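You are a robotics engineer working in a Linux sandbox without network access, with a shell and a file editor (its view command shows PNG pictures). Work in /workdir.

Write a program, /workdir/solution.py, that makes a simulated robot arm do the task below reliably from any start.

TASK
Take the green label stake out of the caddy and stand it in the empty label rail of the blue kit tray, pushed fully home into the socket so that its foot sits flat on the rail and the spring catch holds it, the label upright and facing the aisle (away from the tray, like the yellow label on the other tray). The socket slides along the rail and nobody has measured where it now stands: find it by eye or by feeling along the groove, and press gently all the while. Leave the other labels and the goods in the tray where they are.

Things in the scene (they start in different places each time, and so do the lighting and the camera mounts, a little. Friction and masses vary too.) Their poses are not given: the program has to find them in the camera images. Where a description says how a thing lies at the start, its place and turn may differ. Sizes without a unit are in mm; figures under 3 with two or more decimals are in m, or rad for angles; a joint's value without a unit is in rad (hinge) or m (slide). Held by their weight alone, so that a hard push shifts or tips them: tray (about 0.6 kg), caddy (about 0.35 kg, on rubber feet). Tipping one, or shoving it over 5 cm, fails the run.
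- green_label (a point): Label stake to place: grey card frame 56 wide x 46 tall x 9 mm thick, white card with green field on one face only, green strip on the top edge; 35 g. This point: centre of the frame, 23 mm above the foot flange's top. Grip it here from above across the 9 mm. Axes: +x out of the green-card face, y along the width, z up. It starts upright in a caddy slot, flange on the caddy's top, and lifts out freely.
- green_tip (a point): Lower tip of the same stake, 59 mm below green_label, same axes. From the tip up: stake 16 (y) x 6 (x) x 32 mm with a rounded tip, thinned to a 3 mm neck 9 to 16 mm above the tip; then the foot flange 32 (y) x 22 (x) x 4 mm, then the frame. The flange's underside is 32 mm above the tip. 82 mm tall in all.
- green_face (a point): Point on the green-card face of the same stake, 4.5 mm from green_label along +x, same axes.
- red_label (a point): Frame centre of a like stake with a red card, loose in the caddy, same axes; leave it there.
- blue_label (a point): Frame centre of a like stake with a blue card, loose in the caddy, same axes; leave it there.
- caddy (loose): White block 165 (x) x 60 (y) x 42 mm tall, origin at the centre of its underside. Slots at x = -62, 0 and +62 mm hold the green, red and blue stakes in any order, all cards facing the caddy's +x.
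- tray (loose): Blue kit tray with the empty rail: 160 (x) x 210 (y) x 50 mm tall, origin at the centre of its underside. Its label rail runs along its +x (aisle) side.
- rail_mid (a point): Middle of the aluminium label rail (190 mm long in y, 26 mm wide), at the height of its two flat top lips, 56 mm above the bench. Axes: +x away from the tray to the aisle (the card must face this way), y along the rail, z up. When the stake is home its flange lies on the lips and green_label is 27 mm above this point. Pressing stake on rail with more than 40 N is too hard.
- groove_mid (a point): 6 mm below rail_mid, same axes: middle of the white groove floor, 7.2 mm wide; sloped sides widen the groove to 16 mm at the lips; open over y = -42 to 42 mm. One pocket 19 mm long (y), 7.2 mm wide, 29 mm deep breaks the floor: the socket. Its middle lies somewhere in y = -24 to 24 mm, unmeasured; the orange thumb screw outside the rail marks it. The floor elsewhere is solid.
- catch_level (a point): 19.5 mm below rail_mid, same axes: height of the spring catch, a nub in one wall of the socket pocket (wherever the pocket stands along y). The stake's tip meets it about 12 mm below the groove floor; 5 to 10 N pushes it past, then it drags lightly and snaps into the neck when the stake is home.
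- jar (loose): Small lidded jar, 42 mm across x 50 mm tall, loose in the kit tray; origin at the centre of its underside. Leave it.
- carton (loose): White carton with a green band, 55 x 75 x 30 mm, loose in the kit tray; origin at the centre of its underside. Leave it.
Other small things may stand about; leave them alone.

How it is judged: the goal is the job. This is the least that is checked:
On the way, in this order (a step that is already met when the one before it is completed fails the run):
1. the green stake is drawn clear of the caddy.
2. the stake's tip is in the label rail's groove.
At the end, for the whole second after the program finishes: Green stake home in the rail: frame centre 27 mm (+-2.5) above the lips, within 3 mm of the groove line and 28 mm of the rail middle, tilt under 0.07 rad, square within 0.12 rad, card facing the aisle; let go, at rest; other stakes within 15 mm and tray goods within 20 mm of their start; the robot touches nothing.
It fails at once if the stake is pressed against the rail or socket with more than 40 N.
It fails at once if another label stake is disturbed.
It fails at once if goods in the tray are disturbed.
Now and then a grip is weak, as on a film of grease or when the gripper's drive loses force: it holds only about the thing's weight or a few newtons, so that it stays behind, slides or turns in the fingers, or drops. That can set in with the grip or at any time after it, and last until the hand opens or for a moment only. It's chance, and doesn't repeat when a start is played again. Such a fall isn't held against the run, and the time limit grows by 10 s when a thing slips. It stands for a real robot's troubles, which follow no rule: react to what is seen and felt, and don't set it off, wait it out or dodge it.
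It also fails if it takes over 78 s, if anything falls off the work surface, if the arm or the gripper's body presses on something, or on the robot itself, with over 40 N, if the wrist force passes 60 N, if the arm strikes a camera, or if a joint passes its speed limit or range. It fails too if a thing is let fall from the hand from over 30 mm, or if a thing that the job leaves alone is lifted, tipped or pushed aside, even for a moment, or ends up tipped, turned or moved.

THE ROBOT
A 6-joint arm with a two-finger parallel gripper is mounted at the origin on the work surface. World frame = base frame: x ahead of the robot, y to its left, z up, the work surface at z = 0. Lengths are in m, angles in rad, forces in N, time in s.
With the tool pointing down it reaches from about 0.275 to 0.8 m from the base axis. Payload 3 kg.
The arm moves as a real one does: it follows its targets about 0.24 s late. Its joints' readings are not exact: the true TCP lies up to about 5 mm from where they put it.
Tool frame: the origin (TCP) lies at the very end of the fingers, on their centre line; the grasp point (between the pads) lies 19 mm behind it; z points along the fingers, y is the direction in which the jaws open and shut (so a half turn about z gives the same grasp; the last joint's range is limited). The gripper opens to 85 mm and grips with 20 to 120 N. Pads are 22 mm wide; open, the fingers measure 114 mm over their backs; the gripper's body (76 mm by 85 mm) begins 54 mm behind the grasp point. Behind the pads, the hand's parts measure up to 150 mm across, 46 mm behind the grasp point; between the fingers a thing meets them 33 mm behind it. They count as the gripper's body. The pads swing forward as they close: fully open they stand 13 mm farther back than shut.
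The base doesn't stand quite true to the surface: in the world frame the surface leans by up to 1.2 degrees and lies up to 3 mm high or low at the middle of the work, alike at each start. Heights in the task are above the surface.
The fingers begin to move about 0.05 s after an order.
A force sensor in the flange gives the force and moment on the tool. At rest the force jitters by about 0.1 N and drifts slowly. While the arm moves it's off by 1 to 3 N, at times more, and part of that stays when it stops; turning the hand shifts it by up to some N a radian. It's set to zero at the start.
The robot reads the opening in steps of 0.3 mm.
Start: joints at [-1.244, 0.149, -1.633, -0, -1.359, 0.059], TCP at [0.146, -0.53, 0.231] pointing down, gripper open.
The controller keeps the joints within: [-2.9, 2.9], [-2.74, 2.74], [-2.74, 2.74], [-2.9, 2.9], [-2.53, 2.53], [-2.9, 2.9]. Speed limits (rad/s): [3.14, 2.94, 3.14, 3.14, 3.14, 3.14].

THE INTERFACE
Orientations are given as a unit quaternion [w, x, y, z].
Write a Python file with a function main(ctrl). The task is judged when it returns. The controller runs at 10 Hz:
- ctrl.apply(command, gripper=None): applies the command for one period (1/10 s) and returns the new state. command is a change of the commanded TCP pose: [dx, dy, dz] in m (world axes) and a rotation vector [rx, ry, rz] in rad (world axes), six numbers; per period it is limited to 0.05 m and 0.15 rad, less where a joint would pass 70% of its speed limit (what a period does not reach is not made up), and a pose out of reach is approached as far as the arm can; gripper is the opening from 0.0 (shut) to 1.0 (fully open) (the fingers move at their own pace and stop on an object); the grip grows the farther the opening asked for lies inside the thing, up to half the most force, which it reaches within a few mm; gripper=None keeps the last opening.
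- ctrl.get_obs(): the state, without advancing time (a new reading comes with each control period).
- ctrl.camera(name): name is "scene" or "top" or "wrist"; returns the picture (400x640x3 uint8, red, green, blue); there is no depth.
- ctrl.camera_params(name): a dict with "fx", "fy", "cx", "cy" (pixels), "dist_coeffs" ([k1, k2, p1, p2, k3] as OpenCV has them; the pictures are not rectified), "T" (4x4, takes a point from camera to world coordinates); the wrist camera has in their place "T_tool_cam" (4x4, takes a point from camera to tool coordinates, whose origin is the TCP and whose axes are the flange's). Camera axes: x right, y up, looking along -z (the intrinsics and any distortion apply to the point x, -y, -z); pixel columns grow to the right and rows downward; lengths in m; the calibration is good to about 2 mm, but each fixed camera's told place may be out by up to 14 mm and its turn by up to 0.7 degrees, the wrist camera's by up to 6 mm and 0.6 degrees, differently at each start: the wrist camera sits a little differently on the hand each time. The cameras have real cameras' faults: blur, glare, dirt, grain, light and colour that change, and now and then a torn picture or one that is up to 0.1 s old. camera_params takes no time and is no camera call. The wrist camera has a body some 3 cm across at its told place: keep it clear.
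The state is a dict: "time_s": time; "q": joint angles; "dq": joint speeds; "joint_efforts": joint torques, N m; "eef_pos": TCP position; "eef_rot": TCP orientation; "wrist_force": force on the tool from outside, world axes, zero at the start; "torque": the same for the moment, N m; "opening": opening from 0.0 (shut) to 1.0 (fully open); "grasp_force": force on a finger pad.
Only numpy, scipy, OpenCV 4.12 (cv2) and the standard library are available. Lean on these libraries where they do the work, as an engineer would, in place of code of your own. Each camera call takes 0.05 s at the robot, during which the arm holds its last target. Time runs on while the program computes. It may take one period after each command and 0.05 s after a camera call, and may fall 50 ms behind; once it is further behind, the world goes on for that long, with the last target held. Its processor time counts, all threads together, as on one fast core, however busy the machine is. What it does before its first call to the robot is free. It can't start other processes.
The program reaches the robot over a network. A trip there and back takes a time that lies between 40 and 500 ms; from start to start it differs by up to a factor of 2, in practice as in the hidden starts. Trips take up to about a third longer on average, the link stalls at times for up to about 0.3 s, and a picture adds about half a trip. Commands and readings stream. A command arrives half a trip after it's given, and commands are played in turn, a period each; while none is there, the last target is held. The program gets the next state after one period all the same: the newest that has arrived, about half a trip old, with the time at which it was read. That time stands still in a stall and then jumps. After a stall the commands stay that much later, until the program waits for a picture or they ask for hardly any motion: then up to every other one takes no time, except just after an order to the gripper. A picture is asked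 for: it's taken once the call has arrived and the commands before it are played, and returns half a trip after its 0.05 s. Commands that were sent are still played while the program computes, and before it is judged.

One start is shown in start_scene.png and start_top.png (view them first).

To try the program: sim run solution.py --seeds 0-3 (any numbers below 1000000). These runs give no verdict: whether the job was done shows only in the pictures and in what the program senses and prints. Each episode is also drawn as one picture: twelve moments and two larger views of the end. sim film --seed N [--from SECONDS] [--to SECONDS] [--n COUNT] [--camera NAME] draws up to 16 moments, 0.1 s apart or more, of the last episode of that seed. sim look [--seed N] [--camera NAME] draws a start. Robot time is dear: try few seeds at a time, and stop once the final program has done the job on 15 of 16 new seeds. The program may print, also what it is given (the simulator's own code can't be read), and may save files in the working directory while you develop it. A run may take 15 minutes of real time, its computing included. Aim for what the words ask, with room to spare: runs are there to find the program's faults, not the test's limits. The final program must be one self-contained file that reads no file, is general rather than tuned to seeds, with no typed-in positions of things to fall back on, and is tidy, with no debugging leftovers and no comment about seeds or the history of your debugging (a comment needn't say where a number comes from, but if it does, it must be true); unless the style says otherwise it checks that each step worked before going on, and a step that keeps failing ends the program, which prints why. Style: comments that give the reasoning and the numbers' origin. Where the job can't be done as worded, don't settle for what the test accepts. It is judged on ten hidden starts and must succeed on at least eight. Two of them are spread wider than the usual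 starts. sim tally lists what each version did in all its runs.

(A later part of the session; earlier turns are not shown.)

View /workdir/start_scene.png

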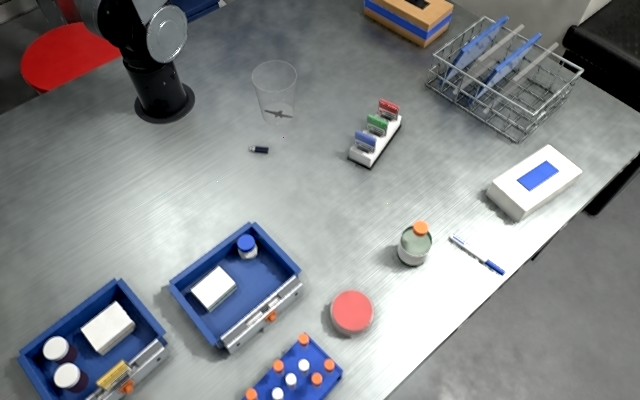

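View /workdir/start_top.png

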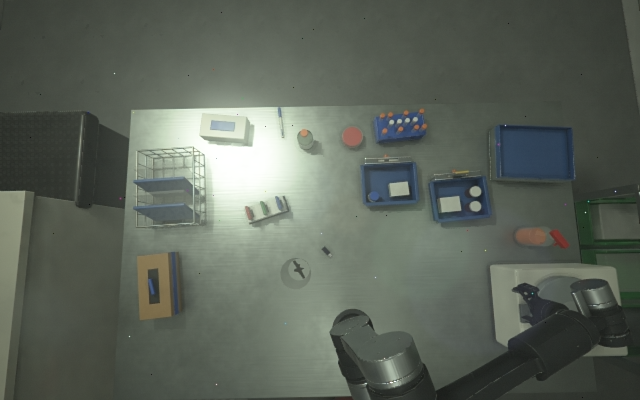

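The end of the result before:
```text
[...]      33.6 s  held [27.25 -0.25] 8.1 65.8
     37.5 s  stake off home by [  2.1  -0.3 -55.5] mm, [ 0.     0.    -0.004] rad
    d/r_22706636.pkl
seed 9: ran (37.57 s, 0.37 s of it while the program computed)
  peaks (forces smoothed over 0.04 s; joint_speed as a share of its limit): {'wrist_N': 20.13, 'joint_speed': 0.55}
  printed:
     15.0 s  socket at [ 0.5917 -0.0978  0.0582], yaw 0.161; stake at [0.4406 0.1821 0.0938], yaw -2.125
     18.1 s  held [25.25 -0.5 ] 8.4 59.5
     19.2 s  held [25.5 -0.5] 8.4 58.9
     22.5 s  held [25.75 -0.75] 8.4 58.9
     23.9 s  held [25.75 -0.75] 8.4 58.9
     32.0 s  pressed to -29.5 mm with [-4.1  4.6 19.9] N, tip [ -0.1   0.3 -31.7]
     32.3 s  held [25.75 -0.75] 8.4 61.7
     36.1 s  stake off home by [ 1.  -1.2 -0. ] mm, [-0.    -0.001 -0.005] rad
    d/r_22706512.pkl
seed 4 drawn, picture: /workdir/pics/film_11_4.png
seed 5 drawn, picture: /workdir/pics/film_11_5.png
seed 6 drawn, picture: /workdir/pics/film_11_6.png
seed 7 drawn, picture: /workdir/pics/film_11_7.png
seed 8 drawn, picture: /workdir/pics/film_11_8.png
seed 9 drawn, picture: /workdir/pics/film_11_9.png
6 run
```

```bash
cd /workdir; python3 - <<'E'
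import pickle,cv2,numpy as np
rows=[]
for f in ['22703033','22702946','22703220','22702980','22706636']:
    D=pickle.load(open(f'd/r_{f}.pkl','rb'))
    S=D['shots']; print(len(S))
    rows.append(np.hstack([cv2.resize(s[1][50:330,200:400],None,fx=1.4,fy=1.4,interpolation=cv2.INTER_CUBIC) for s in [S[4],S[8],S[9],S[11],S[12],S[13],S[14]]]))
cv2.imwrite('m1.png',np.vstack(rows)[...,::-1])
E
```

View /workdir/m1.png

```text
15
17
16
16
16
```

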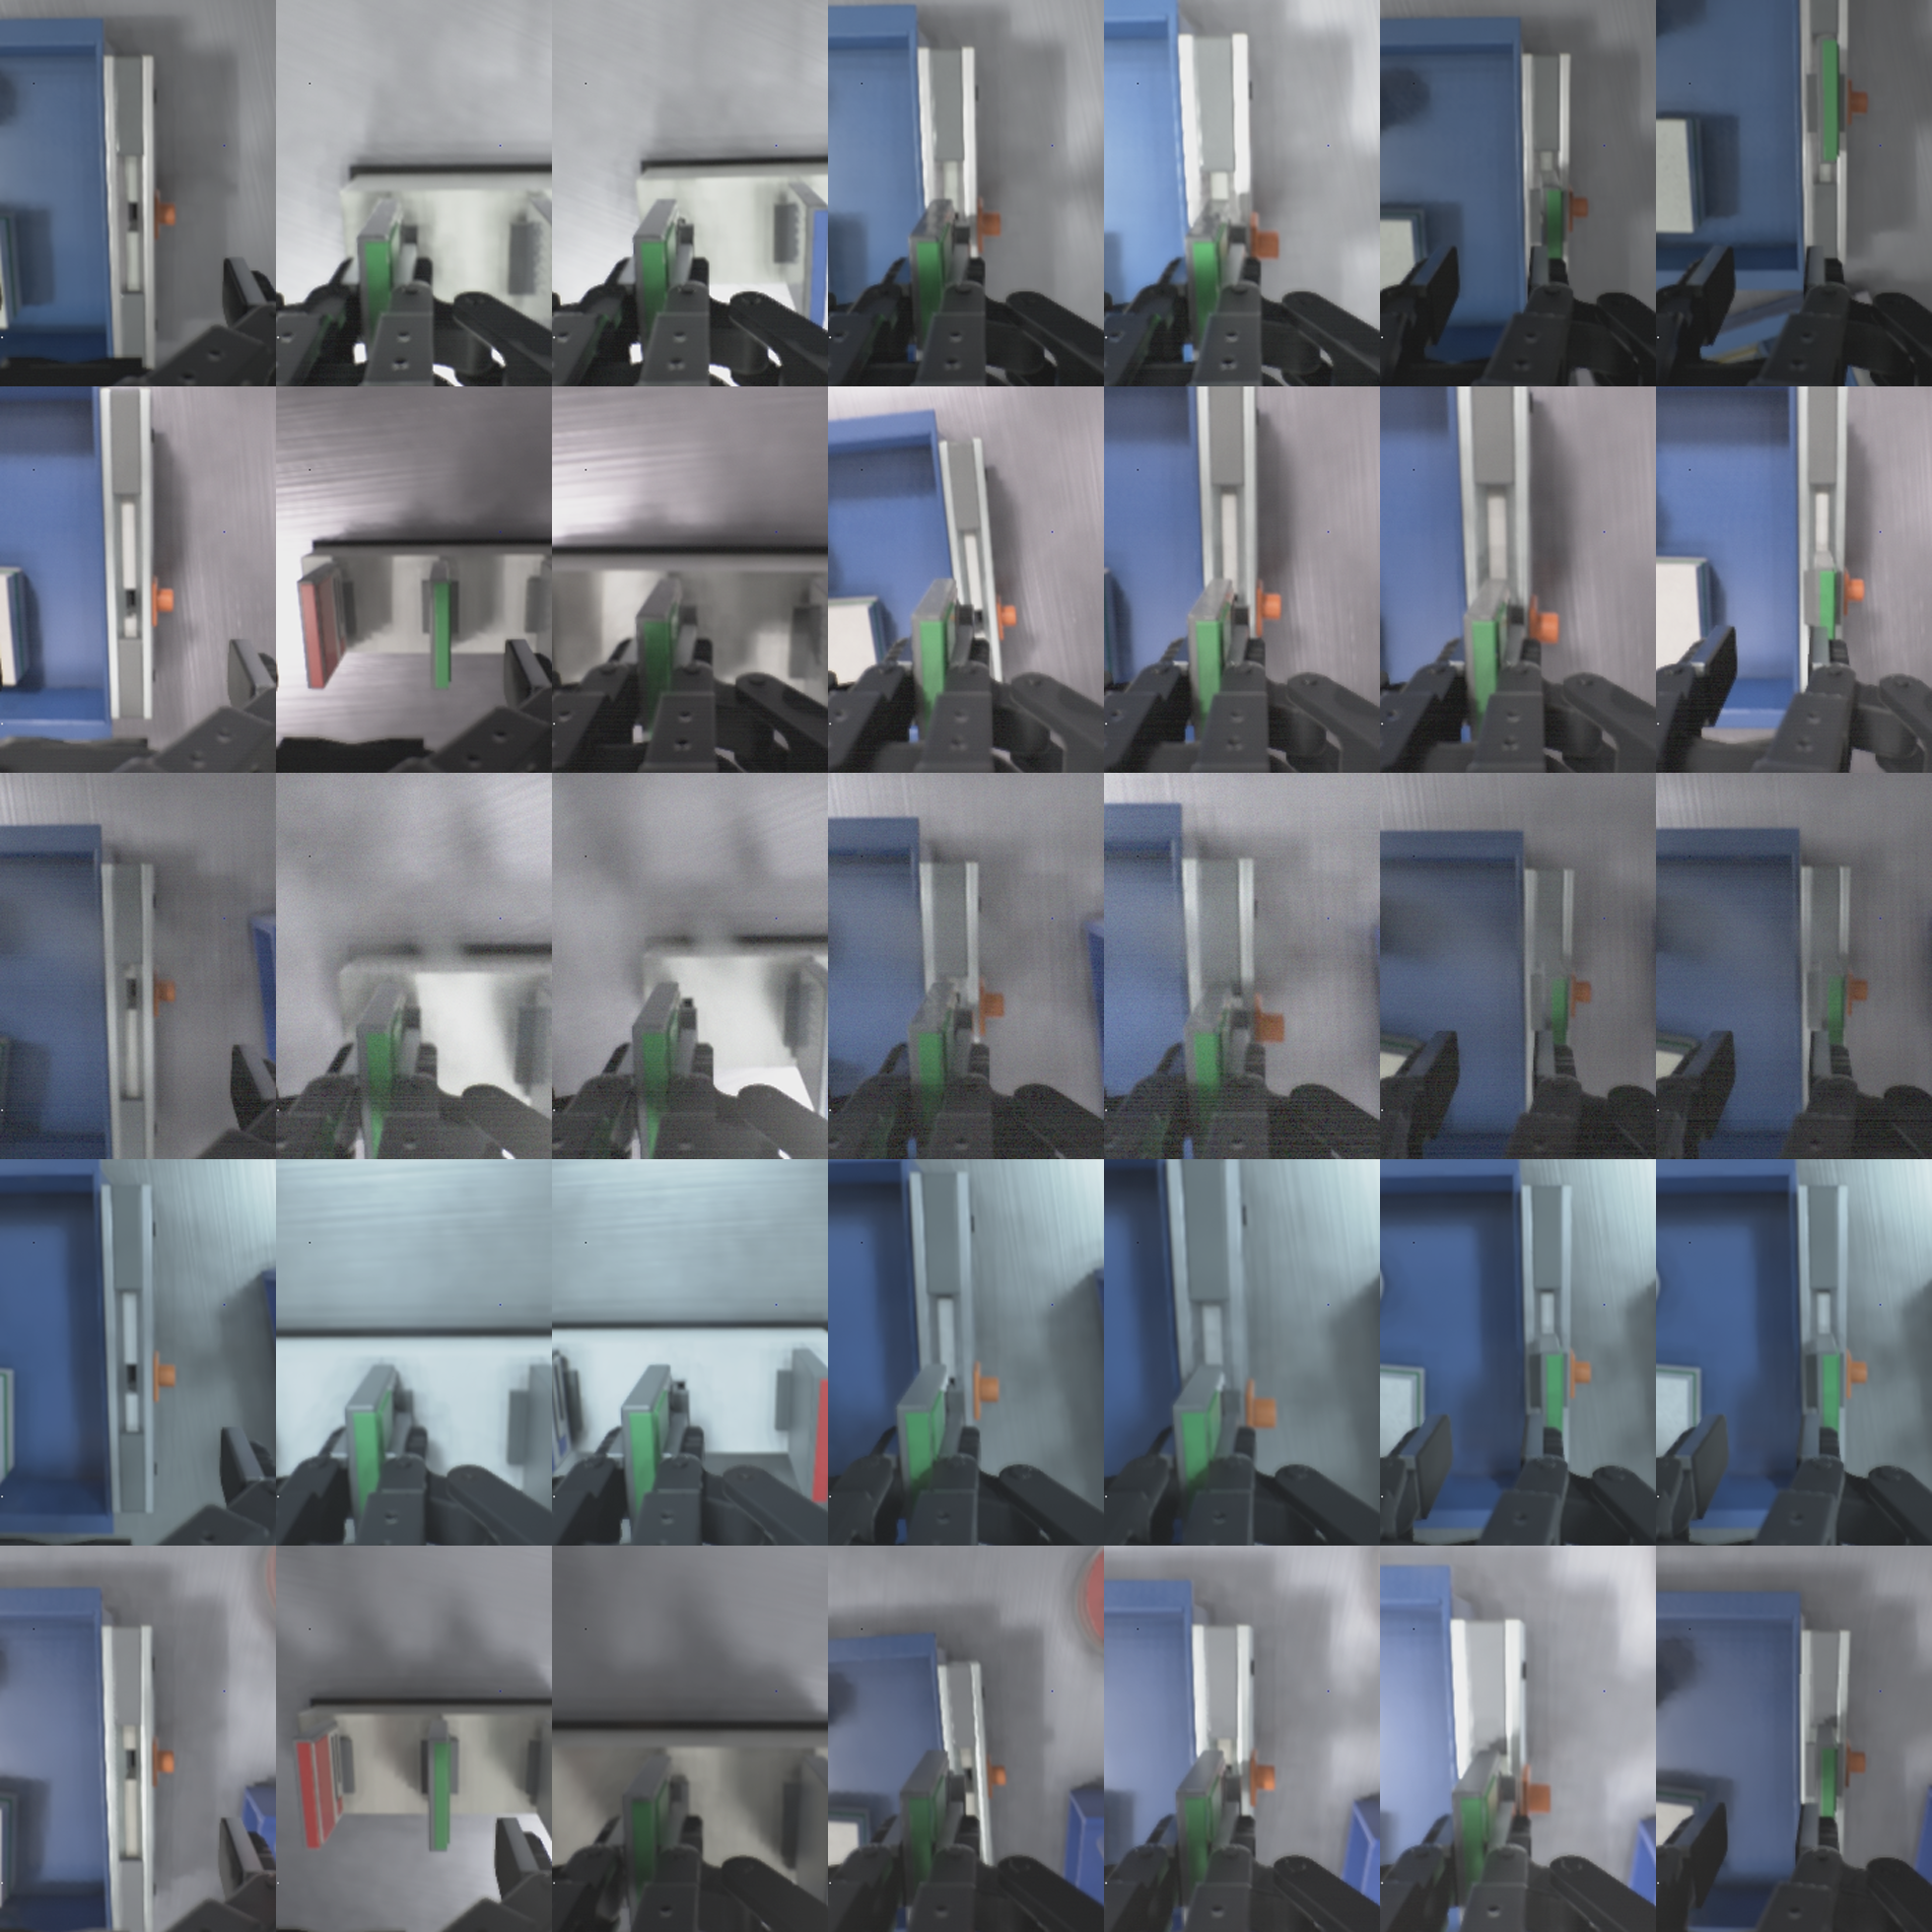

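```bash
cd /workdir; cat > t4.py <<'E'
import pickle,sys,re
from solution import *
np.set_printoptions(precision=2,suppress=True,linewidth=200)
def replay(f):
    D=pickle.load(open(f'd/r_{f}.pkl','rb')); S=D['shots']; P=D['params']; L=P['wrist']; M=L['T_tool_cam']
    views=[View(s[1],P[s[0]],P[s[0]]['T']) for s in S[:2]]
    B={'rail':find_rail(views),'stake':find_stakes(views)[0]}
    if np.sin(yaw_of(B['stake']))>0: B['stake']=B['stake']@turn(np.pi)
    sights=[]
    for i,s in enumerate(S[2:],2):
        if s[3]['opening']<0.9: break
        n='rail' if i<5 else 'stake'
        r=(see_rail if n=='rail' else see_stake)(View(s[1],L,s[2]@M),B[n])
        if r is None: continue
        B[n]=r[0]; sights.append((n,s[2],r[1]))
    M,B=adjust(L,M,B,sights,[4*MM]*3+[.007]*3)
    return D,L,M,B
if __name__=='__main__':
  out=[]
  for f in ['22703033','22702946','22703220','22706636','22706512']:
    D,L,M,B=replay(f); s=D['shots'][-1]; v=View(s[1],L,s[2]@M)
    print('mount',(inv(L['T_tool_cam'])@M)[:3,3]*1e3,'rail up',B['rail'][:3,2]*1e3,'stake up',B['stake'][:3,2]*1e3)
    bars=[Bar(np.array([0,y*MM,0]),0,16*MM,10*MM,'light',-1) for y in (-75,-68,68,75)]
    for b in bars:
        m=find_bar(v,B['rail'],b,4*MM)
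        if m: print('  rail px',mark_errors(L,v.camera,B['rail'],[m])*m.normal[0],end='')
    r=see_stake(v,B['rail']@shift(z=.05),False); print('strip',(inv(B['rail'])@r[0])[:3,3]*1e3)
    X,Y=np.meshgrid(np.arange(-.03,.03,.00016),-np.arange(-.06,.06,.00016))
    im=cv2.remap(s[1],v.pixels(transform(B['rail'],np.dstack([X,Y,X*0+.002]))).astype(np.float32),None,cv2.INTER_CUBIC)
    im=cv2.convertScaleAbs(im,alpha=1.5); im[::6,187]=(255,0,0); out.append(im)
  cv2.imwrite('m1.png',np.hstack(out)[...,::-1])
E
python3 t4.py; sim film --seed 6 --from 32 --to 37 --n 6 --camera wrist
```

View /workdir/m1.png

```text
mount [ 1.5  -2.75  4.4 ] rail up [-20.4   17.   999.65] stake up [  6.09   2.06 999.98]
  rail px [-0.18]  rail px [-0.22]  rail px [-0.29]  rail px [-0.3]strip [ 2.51 -0.33 50.  ]
mount [-1.26 -4.29  0.28] rail up [ -6.71  16.78 999.84] stake up [   1.53    0.54 1000.  ]
  rail px [0.09]  rail px [0.08]  rail px [0.05]  rail px [0.04]strip [ 1.29 -1.14 50.  ]
mount [-0.37  1.28 -4.86] rail up [-33.99   8.47 999.39] stake up [ -8.     3.93 999.96]
  rail px [-0.33]  rail px [-0.35]  rail px [-1.36]  rail px [-1.35]strip [ 3.59 -0.79 50.  ]
mount [ 2.7   0.04 -1.29] rail up [ -3.28  24.92 999.68] stake up [-23.98  -5.07 999.7 ]
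  rail px [1.27]  rail px [1.32]  rail px [-0.13]  rail px [-0.2]strip [ 1.08 -1.34 50.  ]
mount [-1.75 -0.61 -2.88] rail up [ -3.11   9.69 999.95] stake up [-12.18   7.21 999.9 ]
  rail px [-0.06]  rail px [-0.16]  rail px [0.29]  rail px [0.23]strip [ 0.95 -1.24 50.  ]
picture: /workdir/pics/part_0_6.png
```

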